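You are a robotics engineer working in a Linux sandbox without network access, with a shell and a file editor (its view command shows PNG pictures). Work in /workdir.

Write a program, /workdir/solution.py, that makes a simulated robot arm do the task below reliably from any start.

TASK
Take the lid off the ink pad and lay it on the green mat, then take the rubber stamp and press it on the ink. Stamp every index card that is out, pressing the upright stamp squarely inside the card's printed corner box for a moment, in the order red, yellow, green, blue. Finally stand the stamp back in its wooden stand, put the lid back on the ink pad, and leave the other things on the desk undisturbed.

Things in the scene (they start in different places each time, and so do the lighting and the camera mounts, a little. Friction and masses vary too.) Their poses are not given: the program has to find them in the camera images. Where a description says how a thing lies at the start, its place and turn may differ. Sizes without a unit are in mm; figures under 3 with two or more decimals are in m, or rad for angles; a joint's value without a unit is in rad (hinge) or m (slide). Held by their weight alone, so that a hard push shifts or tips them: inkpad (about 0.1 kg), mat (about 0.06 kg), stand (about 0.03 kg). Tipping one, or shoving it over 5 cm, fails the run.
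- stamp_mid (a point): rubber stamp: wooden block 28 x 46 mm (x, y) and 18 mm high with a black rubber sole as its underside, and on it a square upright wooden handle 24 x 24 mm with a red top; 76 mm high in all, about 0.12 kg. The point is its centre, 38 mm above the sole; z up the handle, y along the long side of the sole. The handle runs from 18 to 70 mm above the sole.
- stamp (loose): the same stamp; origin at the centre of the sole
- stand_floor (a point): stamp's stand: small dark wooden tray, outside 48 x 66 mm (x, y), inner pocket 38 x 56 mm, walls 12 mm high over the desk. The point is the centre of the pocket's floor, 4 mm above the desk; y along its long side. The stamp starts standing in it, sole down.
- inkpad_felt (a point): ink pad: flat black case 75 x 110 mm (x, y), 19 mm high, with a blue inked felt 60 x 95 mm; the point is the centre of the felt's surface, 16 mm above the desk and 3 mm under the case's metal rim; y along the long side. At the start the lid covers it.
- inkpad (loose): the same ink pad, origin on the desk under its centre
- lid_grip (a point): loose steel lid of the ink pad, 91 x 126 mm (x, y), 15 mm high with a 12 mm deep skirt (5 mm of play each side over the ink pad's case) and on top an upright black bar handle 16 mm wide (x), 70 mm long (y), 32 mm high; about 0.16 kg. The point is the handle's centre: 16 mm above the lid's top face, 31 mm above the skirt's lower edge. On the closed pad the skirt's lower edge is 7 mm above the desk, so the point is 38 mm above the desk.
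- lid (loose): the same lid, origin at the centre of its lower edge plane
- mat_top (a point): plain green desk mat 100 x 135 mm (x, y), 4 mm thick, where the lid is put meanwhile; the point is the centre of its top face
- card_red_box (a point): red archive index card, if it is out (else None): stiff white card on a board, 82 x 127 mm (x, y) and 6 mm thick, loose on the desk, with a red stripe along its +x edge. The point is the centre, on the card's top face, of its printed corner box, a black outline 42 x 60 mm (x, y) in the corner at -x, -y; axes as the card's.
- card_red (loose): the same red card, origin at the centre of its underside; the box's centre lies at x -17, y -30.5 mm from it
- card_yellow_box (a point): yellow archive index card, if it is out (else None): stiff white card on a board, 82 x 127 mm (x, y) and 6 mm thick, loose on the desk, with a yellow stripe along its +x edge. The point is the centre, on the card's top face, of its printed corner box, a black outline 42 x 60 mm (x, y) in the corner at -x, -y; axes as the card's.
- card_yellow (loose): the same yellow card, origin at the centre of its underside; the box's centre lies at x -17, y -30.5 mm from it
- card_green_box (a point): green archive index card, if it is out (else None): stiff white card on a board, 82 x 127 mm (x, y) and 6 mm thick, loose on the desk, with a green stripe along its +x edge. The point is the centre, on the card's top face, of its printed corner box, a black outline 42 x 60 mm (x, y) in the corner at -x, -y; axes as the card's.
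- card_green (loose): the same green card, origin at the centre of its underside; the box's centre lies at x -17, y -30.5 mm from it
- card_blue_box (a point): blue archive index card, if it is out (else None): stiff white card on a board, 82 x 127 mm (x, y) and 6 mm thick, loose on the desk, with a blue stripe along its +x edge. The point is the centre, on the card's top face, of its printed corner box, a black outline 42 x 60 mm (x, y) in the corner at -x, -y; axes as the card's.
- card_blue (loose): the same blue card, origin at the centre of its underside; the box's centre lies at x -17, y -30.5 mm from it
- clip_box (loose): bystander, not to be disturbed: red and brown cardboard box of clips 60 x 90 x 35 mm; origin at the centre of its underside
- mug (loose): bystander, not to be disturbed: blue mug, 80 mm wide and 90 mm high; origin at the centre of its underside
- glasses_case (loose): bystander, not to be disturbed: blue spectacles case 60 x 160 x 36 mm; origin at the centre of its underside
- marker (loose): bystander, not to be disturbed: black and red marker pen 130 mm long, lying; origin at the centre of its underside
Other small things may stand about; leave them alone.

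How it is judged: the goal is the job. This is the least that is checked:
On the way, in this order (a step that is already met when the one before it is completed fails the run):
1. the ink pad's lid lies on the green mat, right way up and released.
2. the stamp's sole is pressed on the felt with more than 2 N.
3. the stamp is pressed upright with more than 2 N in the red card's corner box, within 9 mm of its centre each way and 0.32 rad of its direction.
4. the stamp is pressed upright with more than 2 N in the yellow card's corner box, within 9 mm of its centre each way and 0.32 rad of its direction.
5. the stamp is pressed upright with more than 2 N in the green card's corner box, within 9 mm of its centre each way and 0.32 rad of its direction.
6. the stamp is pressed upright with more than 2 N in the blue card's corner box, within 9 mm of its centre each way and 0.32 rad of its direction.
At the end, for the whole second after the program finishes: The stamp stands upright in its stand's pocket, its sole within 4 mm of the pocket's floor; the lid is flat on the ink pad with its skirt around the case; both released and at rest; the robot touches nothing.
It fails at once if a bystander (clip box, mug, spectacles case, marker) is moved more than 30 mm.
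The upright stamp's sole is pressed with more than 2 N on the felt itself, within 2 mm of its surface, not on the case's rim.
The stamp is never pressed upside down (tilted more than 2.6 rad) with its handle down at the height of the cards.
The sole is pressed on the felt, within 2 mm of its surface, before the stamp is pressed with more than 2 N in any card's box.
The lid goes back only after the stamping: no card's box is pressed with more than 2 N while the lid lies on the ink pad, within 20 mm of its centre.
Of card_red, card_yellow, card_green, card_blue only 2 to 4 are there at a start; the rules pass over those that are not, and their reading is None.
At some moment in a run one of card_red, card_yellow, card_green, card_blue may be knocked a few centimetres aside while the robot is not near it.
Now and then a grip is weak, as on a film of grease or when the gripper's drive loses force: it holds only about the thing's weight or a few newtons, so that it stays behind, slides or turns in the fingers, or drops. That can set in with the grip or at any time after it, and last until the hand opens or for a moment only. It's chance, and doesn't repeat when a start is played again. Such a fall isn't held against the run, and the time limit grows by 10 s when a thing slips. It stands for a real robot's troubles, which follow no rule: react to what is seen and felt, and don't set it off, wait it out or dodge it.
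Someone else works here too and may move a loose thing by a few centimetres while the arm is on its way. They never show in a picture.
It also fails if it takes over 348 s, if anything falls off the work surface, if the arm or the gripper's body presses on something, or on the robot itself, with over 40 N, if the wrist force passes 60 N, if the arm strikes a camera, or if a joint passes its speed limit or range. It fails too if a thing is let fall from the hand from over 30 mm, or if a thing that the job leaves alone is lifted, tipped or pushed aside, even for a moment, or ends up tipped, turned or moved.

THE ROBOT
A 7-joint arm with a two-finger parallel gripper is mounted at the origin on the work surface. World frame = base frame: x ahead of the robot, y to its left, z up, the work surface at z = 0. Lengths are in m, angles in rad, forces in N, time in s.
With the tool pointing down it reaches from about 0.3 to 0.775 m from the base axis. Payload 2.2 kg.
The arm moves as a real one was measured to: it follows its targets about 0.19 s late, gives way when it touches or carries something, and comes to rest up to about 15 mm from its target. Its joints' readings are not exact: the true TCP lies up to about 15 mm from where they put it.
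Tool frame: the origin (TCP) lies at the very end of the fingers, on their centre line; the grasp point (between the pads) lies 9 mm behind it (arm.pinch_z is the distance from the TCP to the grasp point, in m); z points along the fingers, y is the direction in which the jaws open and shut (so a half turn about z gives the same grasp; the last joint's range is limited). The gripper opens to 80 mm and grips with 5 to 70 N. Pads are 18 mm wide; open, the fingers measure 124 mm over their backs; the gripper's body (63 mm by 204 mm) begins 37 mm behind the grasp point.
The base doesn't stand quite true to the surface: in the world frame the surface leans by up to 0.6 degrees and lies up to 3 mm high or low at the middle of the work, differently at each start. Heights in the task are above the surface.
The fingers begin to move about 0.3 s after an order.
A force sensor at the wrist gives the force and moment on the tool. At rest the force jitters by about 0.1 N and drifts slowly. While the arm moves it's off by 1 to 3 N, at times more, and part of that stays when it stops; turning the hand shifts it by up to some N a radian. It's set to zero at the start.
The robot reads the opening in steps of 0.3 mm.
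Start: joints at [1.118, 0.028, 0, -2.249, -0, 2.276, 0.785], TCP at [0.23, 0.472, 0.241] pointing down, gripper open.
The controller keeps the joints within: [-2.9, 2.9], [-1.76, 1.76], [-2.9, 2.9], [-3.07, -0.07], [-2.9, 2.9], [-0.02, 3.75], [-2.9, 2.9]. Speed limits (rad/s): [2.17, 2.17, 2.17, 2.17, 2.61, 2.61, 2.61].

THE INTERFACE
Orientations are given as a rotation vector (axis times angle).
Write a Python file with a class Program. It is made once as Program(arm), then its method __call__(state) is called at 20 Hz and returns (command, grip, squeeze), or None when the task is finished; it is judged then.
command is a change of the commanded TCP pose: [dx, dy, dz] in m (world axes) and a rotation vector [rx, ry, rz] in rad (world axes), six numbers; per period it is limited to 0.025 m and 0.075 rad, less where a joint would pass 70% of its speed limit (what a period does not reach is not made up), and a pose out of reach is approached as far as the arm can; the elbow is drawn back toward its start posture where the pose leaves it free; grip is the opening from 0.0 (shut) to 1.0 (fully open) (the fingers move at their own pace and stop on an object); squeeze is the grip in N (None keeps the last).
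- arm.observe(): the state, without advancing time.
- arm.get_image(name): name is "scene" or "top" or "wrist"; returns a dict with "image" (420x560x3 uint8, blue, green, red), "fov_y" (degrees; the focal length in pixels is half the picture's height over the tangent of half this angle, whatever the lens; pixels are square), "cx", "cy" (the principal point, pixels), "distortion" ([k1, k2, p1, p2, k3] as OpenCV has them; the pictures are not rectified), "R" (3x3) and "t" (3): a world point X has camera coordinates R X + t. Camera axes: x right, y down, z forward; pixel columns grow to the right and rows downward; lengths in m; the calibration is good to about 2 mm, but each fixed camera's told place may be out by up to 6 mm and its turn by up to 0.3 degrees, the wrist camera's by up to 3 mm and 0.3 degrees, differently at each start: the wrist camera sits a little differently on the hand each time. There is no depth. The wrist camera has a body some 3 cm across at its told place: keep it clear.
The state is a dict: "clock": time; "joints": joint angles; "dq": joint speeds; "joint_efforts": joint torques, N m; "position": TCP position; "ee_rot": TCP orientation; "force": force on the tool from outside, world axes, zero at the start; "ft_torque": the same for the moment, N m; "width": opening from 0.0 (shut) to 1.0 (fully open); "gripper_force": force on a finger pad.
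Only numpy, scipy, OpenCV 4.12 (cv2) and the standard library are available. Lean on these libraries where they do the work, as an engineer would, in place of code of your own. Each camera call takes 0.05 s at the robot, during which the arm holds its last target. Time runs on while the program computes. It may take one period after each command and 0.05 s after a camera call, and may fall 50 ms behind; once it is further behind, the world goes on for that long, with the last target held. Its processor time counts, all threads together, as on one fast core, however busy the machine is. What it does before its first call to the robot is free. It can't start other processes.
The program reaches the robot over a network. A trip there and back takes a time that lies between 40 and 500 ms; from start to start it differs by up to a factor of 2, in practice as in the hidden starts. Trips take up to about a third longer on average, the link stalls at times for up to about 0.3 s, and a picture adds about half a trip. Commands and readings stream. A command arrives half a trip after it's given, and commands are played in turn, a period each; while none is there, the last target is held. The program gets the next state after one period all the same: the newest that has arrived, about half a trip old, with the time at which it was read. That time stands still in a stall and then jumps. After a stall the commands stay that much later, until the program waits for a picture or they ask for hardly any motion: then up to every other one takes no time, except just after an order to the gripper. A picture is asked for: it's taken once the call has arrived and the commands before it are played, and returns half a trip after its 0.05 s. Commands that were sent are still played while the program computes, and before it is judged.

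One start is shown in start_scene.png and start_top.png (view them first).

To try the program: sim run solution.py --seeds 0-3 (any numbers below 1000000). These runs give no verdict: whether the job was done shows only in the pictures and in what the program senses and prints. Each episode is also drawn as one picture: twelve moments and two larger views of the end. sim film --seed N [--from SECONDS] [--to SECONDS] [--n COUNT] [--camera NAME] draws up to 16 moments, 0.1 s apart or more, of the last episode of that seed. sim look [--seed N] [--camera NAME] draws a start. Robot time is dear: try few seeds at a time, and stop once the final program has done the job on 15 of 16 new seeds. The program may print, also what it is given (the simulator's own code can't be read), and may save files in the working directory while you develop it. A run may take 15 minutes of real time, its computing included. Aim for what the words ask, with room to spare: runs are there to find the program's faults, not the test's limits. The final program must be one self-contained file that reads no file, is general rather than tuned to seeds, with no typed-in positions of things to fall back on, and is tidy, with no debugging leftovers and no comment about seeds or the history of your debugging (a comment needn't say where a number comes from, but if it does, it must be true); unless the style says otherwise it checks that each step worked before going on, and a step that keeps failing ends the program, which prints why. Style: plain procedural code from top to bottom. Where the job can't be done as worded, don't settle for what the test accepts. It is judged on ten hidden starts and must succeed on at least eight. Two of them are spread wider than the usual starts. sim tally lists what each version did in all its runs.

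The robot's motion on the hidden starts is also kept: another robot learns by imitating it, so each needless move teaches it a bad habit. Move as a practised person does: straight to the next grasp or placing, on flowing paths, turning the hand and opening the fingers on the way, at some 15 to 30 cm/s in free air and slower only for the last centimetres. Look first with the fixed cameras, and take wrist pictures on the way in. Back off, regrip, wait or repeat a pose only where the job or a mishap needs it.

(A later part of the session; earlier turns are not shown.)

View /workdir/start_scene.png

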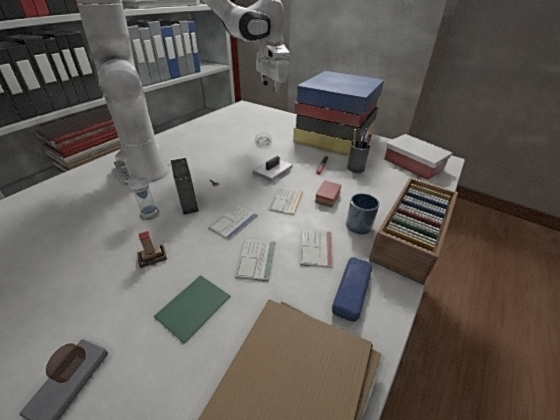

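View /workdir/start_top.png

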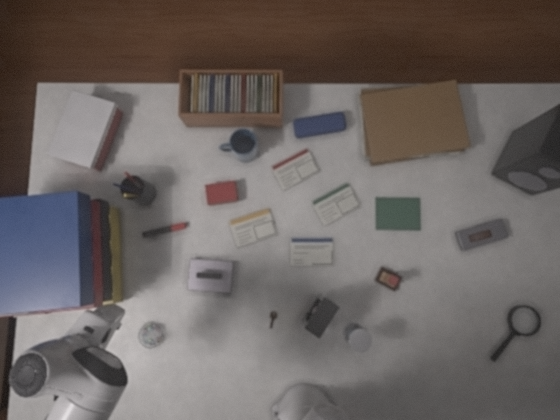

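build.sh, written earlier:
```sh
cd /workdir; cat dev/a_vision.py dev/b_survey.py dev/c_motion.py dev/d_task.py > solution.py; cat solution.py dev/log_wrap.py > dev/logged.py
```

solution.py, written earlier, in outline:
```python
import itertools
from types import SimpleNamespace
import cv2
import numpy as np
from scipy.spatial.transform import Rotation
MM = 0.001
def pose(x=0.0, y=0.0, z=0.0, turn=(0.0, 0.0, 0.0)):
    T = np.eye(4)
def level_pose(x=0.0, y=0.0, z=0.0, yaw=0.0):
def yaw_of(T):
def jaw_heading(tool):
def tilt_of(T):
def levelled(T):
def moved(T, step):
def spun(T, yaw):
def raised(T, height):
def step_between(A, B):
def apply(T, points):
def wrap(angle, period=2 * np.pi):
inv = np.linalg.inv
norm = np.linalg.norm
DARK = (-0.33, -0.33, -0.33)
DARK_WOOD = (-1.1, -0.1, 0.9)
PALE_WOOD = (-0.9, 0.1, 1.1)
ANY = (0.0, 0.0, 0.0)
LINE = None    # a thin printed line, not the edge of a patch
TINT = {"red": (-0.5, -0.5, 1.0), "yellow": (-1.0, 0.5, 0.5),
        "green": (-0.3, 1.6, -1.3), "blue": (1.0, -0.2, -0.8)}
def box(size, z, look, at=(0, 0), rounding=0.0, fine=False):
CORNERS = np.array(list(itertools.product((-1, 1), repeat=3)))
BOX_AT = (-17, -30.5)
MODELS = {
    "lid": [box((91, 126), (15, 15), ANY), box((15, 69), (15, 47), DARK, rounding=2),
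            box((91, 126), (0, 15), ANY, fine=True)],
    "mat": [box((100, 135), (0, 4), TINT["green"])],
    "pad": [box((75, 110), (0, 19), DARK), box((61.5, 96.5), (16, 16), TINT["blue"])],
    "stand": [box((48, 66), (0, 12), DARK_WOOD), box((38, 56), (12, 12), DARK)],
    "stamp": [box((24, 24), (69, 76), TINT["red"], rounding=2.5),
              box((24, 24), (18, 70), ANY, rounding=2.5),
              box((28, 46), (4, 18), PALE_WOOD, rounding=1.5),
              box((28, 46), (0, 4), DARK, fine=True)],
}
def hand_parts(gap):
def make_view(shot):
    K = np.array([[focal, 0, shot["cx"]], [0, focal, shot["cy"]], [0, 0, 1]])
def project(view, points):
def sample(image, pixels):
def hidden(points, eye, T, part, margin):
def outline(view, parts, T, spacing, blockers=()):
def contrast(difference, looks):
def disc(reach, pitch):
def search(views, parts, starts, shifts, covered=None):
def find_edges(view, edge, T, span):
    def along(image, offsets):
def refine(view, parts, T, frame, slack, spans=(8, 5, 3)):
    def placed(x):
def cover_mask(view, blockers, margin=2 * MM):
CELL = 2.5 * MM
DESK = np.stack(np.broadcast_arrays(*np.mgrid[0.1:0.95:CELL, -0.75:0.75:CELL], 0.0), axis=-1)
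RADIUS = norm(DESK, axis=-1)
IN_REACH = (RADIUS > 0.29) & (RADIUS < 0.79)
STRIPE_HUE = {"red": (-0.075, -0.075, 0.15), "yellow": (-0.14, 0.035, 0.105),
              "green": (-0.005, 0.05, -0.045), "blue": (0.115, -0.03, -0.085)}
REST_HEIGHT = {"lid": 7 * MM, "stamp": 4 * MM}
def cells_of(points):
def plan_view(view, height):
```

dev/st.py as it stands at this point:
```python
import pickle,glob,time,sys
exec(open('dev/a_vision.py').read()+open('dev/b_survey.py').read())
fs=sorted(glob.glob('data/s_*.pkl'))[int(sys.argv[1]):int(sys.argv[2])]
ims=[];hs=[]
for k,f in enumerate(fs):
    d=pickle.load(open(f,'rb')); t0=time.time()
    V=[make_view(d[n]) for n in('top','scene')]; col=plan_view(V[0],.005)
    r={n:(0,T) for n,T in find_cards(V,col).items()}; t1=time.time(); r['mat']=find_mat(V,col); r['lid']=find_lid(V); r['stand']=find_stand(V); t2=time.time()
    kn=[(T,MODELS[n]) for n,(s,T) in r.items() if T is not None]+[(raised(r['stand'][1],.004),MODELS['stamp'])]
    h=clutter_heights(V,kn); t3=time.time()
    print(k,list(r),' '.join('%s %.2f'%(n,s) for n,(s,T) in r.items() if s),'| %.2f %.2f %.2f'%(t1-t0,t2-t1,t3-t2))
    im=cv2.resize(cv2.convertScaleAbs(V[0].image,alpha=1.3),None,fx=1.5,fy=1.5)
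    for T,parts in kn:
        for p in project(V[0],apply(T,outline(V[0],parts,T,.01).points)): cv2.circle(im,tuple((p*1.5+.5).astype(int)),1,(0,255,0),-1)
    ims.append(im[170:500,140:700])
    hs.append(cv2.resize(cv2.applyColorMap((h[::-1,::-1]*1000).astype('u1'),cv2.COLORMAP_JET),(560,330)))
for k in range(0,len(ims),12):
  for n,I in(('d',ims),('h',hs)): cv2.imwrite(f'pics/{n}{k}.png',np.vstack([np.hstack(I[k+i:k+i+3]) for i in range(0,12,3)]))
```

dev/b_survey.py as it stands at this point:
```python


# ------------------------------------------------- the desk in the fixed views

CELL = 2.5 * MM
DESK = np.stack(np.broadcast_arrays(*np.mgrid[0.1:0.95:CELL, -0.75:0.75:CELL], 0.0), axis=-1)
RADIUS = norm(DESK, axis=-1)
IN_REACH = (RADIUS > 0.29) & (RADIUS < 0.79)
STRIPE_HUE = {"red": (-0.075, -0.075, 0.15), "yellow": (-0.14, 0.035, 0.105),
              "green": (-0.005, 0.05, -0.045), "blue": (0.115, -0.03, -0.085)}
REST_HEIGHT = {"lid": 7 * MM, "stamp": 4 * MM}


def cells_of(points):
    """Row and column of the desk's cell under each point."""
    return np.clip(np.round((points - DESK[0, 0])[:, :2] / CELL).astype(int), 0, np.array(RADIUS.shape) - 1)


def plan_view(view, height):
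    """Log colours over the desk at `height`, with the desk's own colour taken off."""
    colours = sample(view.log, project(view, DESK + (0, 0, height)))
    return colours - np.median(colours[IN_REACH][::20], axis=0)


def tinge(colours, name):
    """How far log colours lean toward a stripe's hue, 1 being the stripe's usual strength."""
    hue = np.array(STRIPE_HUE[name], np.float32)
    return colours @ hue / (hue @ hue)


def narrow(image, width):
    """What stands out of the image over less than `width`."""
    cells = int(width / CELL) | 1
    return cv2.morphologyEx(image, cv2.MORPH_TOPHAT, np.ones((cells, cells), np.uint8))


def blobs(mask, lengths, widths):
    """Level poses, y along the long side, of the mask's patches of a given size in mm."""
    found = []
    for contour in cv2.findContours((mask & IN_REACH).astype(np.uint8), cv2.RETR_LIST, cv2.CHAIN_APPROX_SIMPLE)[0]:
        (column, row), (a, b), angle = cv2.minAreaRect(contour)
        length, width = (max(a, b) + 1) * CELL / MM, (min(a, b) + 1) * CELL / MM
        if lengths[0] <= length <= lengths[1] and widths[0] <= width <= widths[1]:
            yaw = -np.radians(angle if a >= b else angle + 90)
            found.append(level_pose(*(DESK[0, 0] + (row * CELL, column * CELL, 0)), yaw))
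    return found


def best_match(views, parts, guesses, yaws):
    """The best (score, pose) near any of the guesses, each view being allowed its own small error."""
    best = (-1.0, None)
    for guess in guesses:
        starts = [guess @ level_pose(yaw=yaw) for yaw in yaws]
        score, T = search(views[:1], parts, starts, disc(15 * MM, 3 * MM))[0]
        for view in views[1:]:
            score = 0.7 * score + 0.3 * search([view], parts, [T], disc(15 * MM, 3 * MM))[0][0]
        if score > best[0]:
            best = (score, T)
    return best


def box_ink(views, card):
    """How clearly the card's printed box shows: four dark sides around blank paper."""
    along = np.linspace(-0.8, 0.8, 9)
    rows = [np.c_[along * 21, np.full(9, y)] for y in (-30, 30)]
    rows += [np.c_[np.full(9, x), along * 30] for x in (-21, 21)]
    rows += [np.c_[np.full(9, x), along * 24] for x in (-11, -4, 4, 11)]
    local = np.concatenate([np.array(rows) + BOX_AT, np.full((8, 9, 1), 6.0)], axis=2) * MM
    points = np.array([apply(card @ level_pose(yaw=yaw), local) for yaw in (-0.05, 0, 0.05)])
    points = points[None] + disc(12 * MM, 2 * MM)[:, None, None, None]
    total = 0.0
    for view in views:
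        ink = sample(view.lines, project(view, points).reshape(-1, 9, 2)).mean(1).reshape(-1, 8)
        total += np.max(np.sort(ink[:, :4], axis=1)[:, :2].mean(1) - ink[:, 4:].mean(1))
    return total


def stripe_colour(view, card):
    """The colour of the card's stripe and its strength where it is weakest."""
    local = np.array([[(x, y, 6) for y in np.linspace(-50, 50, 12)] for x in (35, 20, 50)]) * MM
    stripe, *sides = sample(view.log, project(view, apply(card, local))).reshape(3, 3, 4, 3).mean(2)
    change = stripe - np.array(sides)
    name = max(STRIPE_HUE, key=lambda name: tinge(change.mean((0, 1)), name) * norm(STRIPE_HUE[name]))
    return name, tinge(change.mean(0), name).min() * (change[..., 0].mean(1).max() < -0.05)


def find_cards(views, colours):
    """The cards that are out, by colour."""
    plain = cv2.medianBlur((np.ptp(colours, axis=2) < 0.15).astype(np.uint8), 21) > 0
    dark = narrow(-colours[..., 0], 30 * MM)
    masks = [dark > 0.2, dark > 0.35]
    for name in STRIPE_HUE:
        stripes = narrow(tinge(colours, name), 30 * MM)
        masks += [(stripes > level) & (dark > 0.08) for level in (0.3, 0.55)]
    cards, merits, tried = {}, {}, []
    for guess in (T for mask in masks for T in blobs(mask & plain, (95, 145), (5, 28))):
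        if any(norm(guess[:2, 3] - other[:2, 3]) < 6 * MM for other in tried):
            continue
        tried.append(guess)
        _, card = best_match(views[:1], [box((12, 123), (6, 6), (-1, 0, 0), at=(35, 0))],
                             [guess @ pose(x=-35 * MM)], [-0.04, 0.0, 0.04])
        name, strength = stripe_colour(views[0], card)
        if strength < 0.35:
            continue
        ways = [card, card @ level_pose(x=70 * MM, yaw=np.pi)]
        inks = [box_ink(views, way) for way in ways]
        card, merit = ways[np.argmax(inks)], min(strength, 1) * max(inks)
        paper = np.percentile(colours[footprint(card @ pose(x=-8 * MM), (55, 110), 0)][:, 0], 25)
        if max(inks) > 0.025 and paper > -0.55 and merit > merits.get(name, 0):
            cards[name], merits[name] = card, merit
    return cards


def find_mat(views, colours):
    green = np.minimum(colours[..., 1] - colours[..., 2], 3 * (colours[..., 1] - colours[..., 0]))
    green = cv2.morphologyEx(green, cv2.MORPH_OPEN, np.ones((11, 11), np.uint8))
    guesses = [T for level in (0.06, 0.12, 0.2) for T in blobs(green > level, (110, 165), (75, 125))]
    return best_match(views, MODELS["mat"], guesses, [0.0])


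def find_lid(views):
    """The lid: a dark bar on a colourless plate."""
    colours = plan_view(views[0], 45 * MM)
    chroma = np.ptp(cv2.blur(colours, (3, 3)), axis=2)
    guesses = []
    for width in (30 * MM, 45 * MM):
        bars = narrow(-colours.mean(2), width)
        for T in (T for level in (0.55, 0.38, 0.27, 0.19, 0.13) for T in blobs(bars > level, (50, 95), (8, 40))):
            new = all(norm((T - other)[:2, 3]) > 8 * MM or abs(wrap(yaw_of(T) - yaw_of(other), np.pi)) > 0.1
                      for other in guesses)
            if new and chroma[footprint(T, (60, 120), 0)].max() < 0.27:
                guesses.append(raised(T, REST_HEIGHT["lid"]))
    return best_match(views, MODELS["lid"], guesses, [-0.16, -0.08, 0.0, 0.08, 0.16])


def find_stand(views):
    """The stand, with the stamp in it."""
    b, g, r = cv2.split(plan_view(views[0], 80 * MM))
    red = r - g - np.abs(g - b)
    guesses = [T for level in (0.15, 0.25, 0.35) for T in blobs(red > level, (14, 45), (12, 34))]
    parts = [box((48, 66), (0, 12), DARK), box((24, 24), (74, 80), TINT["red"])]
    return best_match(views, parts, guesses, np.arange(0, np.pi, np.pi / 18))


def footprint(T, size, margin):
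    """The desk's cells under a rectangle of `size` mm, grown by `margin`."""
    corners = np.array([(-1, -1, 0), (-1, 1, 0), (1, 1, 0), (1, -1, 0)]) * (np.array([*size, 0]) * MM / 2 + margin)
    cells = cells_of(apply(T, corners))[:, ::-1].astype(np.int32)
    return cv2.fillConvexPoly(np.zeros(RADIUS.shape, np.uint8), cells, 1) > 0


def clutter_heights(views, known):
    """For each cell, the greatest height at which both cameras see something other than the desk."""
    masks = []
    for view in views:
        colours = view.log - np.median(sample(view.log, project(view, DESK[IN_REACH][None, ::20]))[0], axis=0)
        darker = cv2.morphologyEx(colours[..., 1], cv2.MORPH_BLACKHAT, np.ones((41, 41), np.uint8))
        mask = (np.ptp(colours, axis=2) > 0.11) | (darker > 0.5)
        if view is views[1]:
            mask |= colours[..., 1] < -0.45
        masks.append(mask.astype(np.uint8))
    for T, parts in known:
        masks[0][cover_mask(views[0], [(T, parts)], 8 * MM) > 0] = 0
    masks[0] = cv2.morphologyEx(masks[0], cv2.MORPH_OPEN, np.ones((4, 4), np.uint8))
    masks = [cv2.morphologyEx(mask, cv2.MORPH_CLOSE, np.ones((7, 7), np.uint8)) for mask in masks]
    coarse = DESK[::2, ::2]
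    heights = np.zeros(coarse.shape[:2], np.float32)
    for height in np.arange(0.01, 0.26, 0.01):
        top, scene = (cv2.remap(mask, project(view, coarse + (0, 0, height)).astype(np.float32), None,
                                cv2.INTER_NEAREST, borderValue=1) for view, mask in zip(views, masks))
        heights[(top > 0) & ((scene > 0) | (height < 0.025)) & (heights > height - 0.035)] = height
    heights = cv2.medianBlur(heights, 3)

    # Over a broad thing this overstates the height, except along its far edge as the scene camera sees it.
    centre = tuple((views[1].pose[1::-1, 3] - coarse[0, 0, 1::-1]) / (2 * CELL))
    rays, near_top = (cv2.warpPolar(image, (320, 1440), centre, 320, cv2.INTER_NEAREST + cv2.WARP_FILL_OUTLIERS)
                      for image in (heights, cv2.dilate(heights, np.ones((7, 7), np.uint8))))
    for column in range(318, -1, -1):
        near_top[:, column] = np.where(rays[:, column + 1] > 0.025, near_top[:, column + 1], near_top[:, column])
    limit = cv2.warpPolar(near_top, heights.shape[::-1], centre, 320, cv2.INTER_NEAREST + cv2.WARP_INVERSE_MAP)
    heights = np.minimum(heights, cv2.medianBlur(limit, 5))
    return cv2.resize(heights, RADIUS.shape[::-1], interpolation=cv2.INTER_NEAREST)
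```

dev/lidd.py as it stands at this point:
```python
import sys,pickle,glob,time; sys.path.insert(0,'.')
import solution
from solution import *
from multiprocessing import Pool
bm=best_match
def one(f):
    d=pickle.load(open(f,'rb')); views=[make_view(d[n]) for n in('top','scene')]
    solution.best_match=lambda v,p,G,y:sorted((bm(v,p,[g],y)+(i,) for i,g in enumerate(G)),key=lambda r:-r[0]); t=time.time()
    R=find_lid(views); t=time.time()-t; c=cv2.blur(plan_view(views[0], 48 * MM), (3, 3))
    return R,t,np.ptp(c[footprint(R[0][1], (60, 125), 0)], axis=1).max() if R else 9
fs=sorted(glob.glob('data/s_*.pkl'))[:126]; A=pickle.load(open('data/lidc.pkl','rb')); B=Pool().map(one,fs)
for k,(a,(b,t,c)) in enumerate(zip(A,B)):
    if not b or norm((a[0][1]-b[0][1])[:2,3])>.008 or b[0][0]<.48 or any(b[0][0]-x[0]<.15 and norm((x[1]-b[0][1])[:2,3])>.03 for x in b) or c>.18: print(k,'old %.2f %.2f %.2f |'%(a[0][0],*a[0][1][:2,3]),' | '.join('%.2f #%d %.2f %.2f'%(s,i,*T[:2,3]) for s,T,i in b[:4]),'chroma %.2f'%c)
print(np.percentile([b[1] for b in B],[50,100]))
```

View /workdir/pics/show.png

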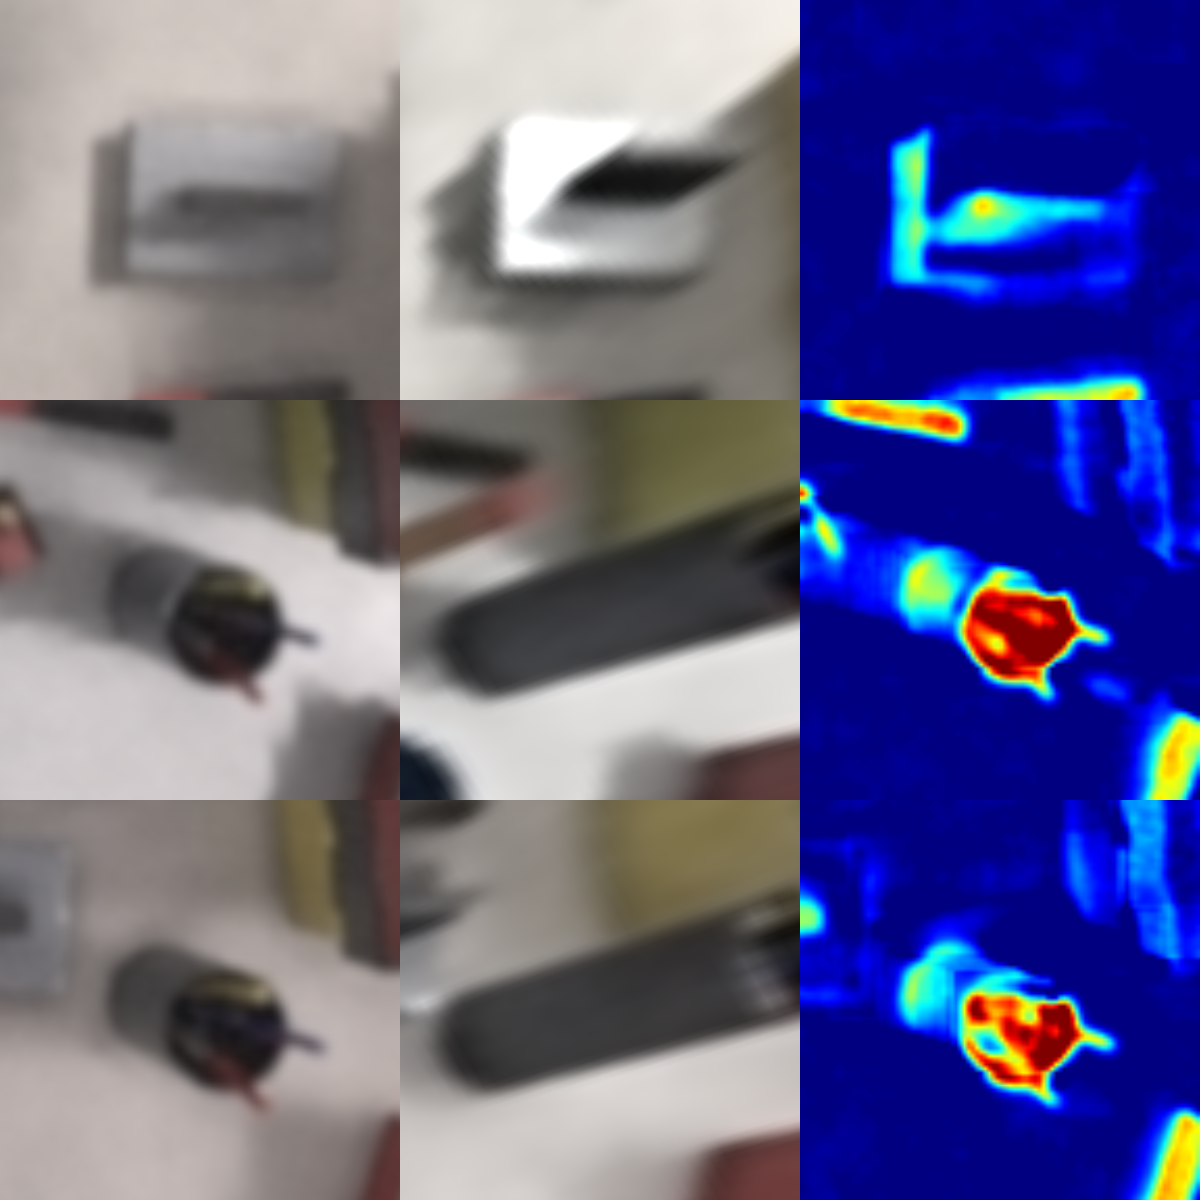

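```bash
cd /workdir && python3 - <<'E'
import sys; sys.path.insert(0,'dev')
s=open('dev/b_survey.py').read()
a=s.index("def find_lid"); b=s.index("def find_stand")
s=s[:a]+'''def find_lid(views):
    """The lid: a dark bar on a colourless plate."""
    colours = plan_view(views[0], 45 * MM)
    chroma = np.ptp(cv2.blur(colours, (3, 3)), axis=2)

    def best_of(guesses):
        matches = [best_match(views, MODELS["lid"], [T], [-0.16, -0.08, 0.0, 0.08, 0.16]) for T in guesses]
        return max(((score - 2 * max(chroma[footprint(T, (70, 125), 0)].max() - 0.15, 0), T) for score, T in matches),
                   key=lambda match: match[0], default=(-1.0, None))

    guesses = []
    for width in (30 * MM, 45 * MM):
        bars = narrow(-colours.mean(2), width)
        for T in (T for level in (0.55, 0.38, 0.27, 0.19, 0.13) for T in blobs(bars > level, (50, 95), (8, 40))):
            new = all(norm((T - other)[:2, 3]) > 8 * MM or abs(wrap(yaw_of(T) - yaw_of(other), np.pi)) > 0.1
                      for other in guesses)
            if new and chroma[footprint(T, (60, 120), 0)].max() < 0.27:
                guesses.append(raised(T, REST_HEIGHT["lid"]))
    score, T = best_of(guesses)
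    if score > 0.46:
        return score, T

    # Shadows can swallow the handle; then the bars that were found may be the lid's edges.
    turns = np.arange(0, np.pi, np.pi / 24)
    return best_of(guesses + [search(views[:1], MODELS["lid"], [spun(T, yaw) for yaw in turns], disc(0.075, 5 * MM))[0][1]
                              for T in guesses])


'''+s[b:]
open('dev/b_survey.py','w').write(s)
E
sh dev/build.sh; cat > dev/lidd.py <<'E'
import sys,pickle,glob,time; sys.path.insert(0,'.')
from solution import *
from multiprocessing import Pool
def one(f):
    d=pickle.load(open(f,'rb')); views=[make_view(d[n]) for n in('top','scene')]; t=time.time()
    return find_lid(views),time.time()-t
fs=sorted(glob.glob('data/s_*.pkl'))[:126]; A=pickle.load(open('data/lidc.pkl','rb')); B=Pool().map(one,fs)
for k,(a,((s,T),t)) in enumerate(zip(A,B)):
    if norm((a[0][1]-T)[:2,3])>.008 or s<.5 or a[0][0]-s>.04: print(k,'old %.2f %.2f %.2f | %.2f %.2f %.2f'%(a[0][0],*a[0][1][:2,3],s,*T[:2,3]),t)
print(np.percentile([b[1] for b in B],[50,100]))
E
OPENBLAS_NUM_THREADS=1 python3 dev/lidd.py; python3 dev/st.py 60 120 >/dev/null; python3 - <<'E'
import cv2,numpy as np
cv2.imwrite('/workdir/pics/a.png',np.vstack([cv2.imread('/workdir/pics/d%d.png'%k) for k in (0,)]))
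E
```

View /workdir/pics/d0.png

View /workdir/pics/d12.png

View /workdir/pics/d24.png

View /workdir/pics/d36.png

View /workdir/pics/d48.png

```text
90 old 0.38 0.50 -0.51 | 0.56 0.41 0.39 0.8026158809661865
107 old 0.49 0.51 -0.26 | 0.49 0.51 -0.27 0.1586287021636963
120 old 0.51 0.51 0.48 | 0.48 0.43 0.33 0.14618229866027832
[0.19473946 0.80261588]
```

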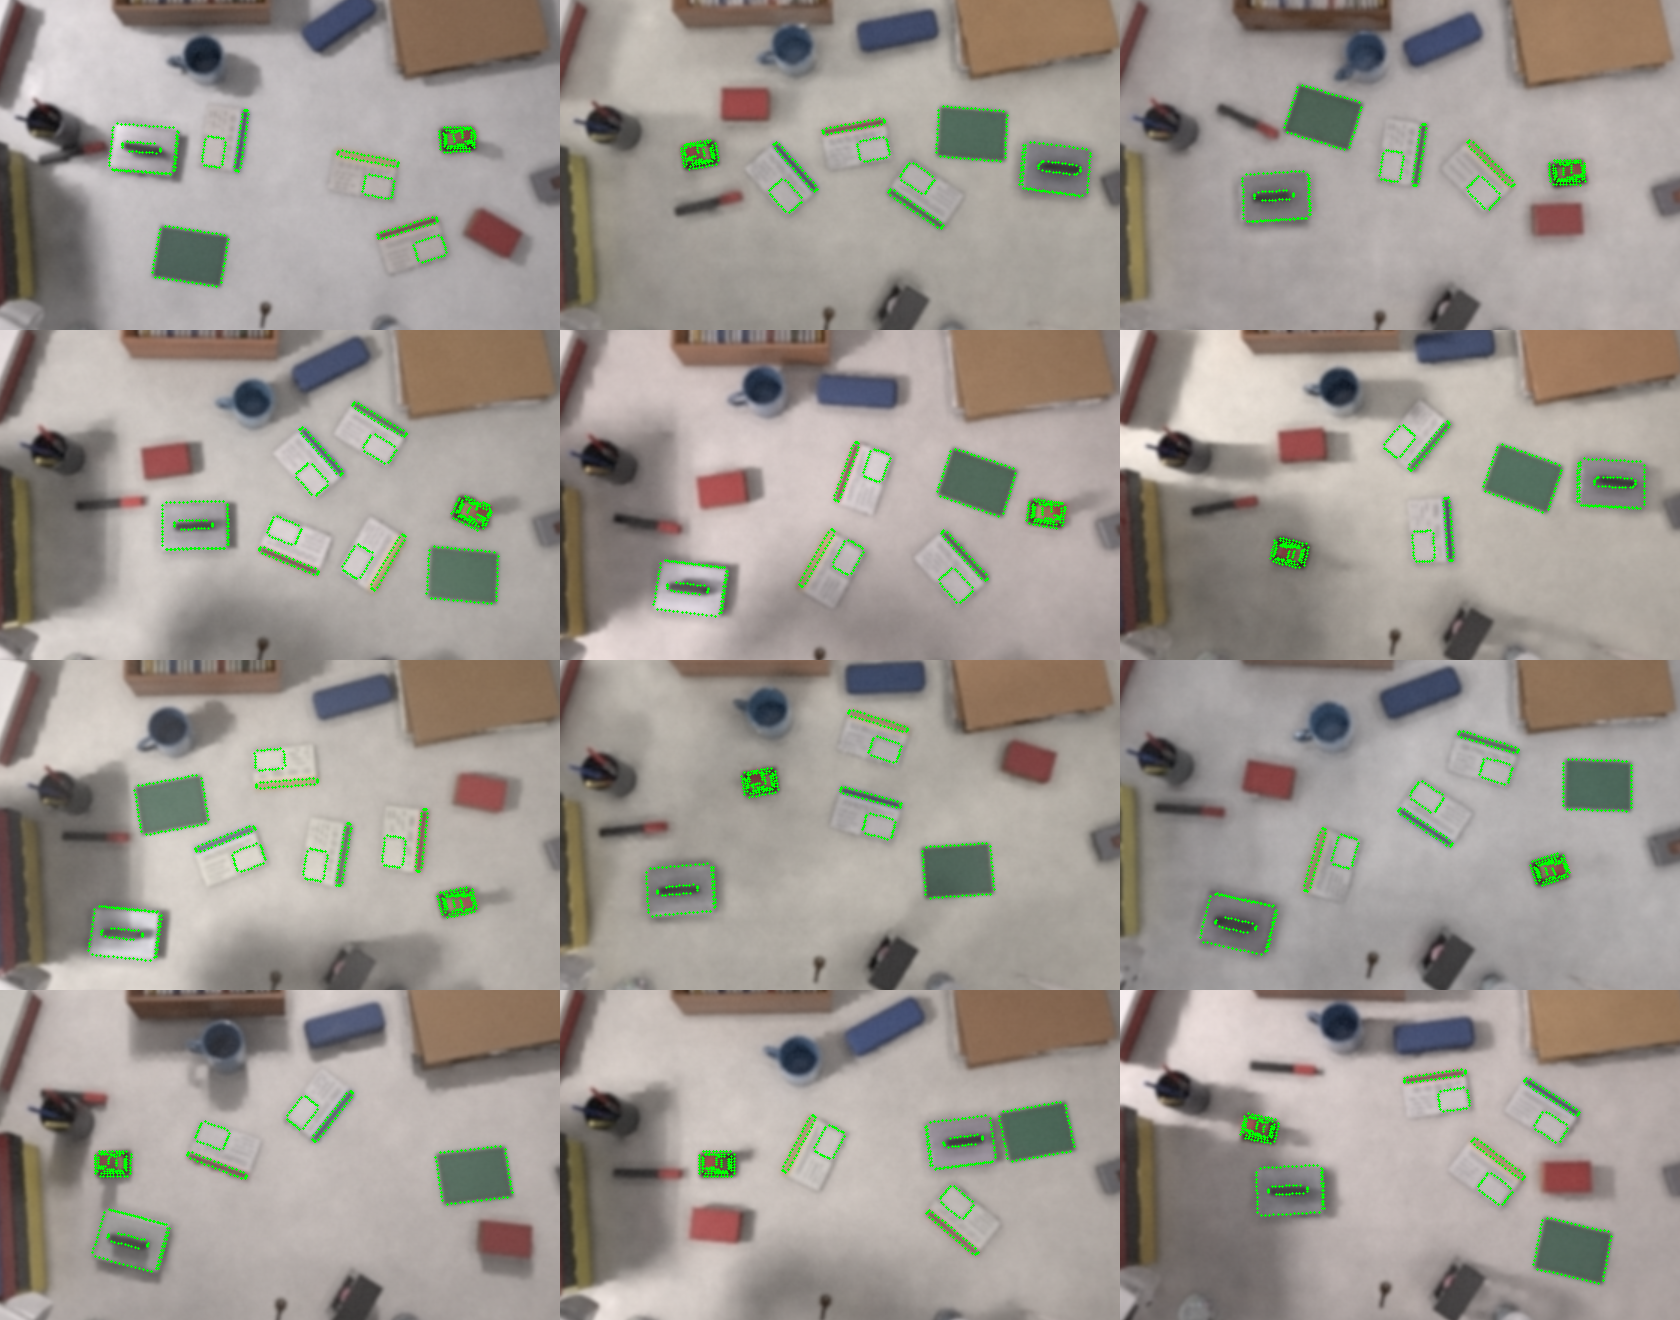

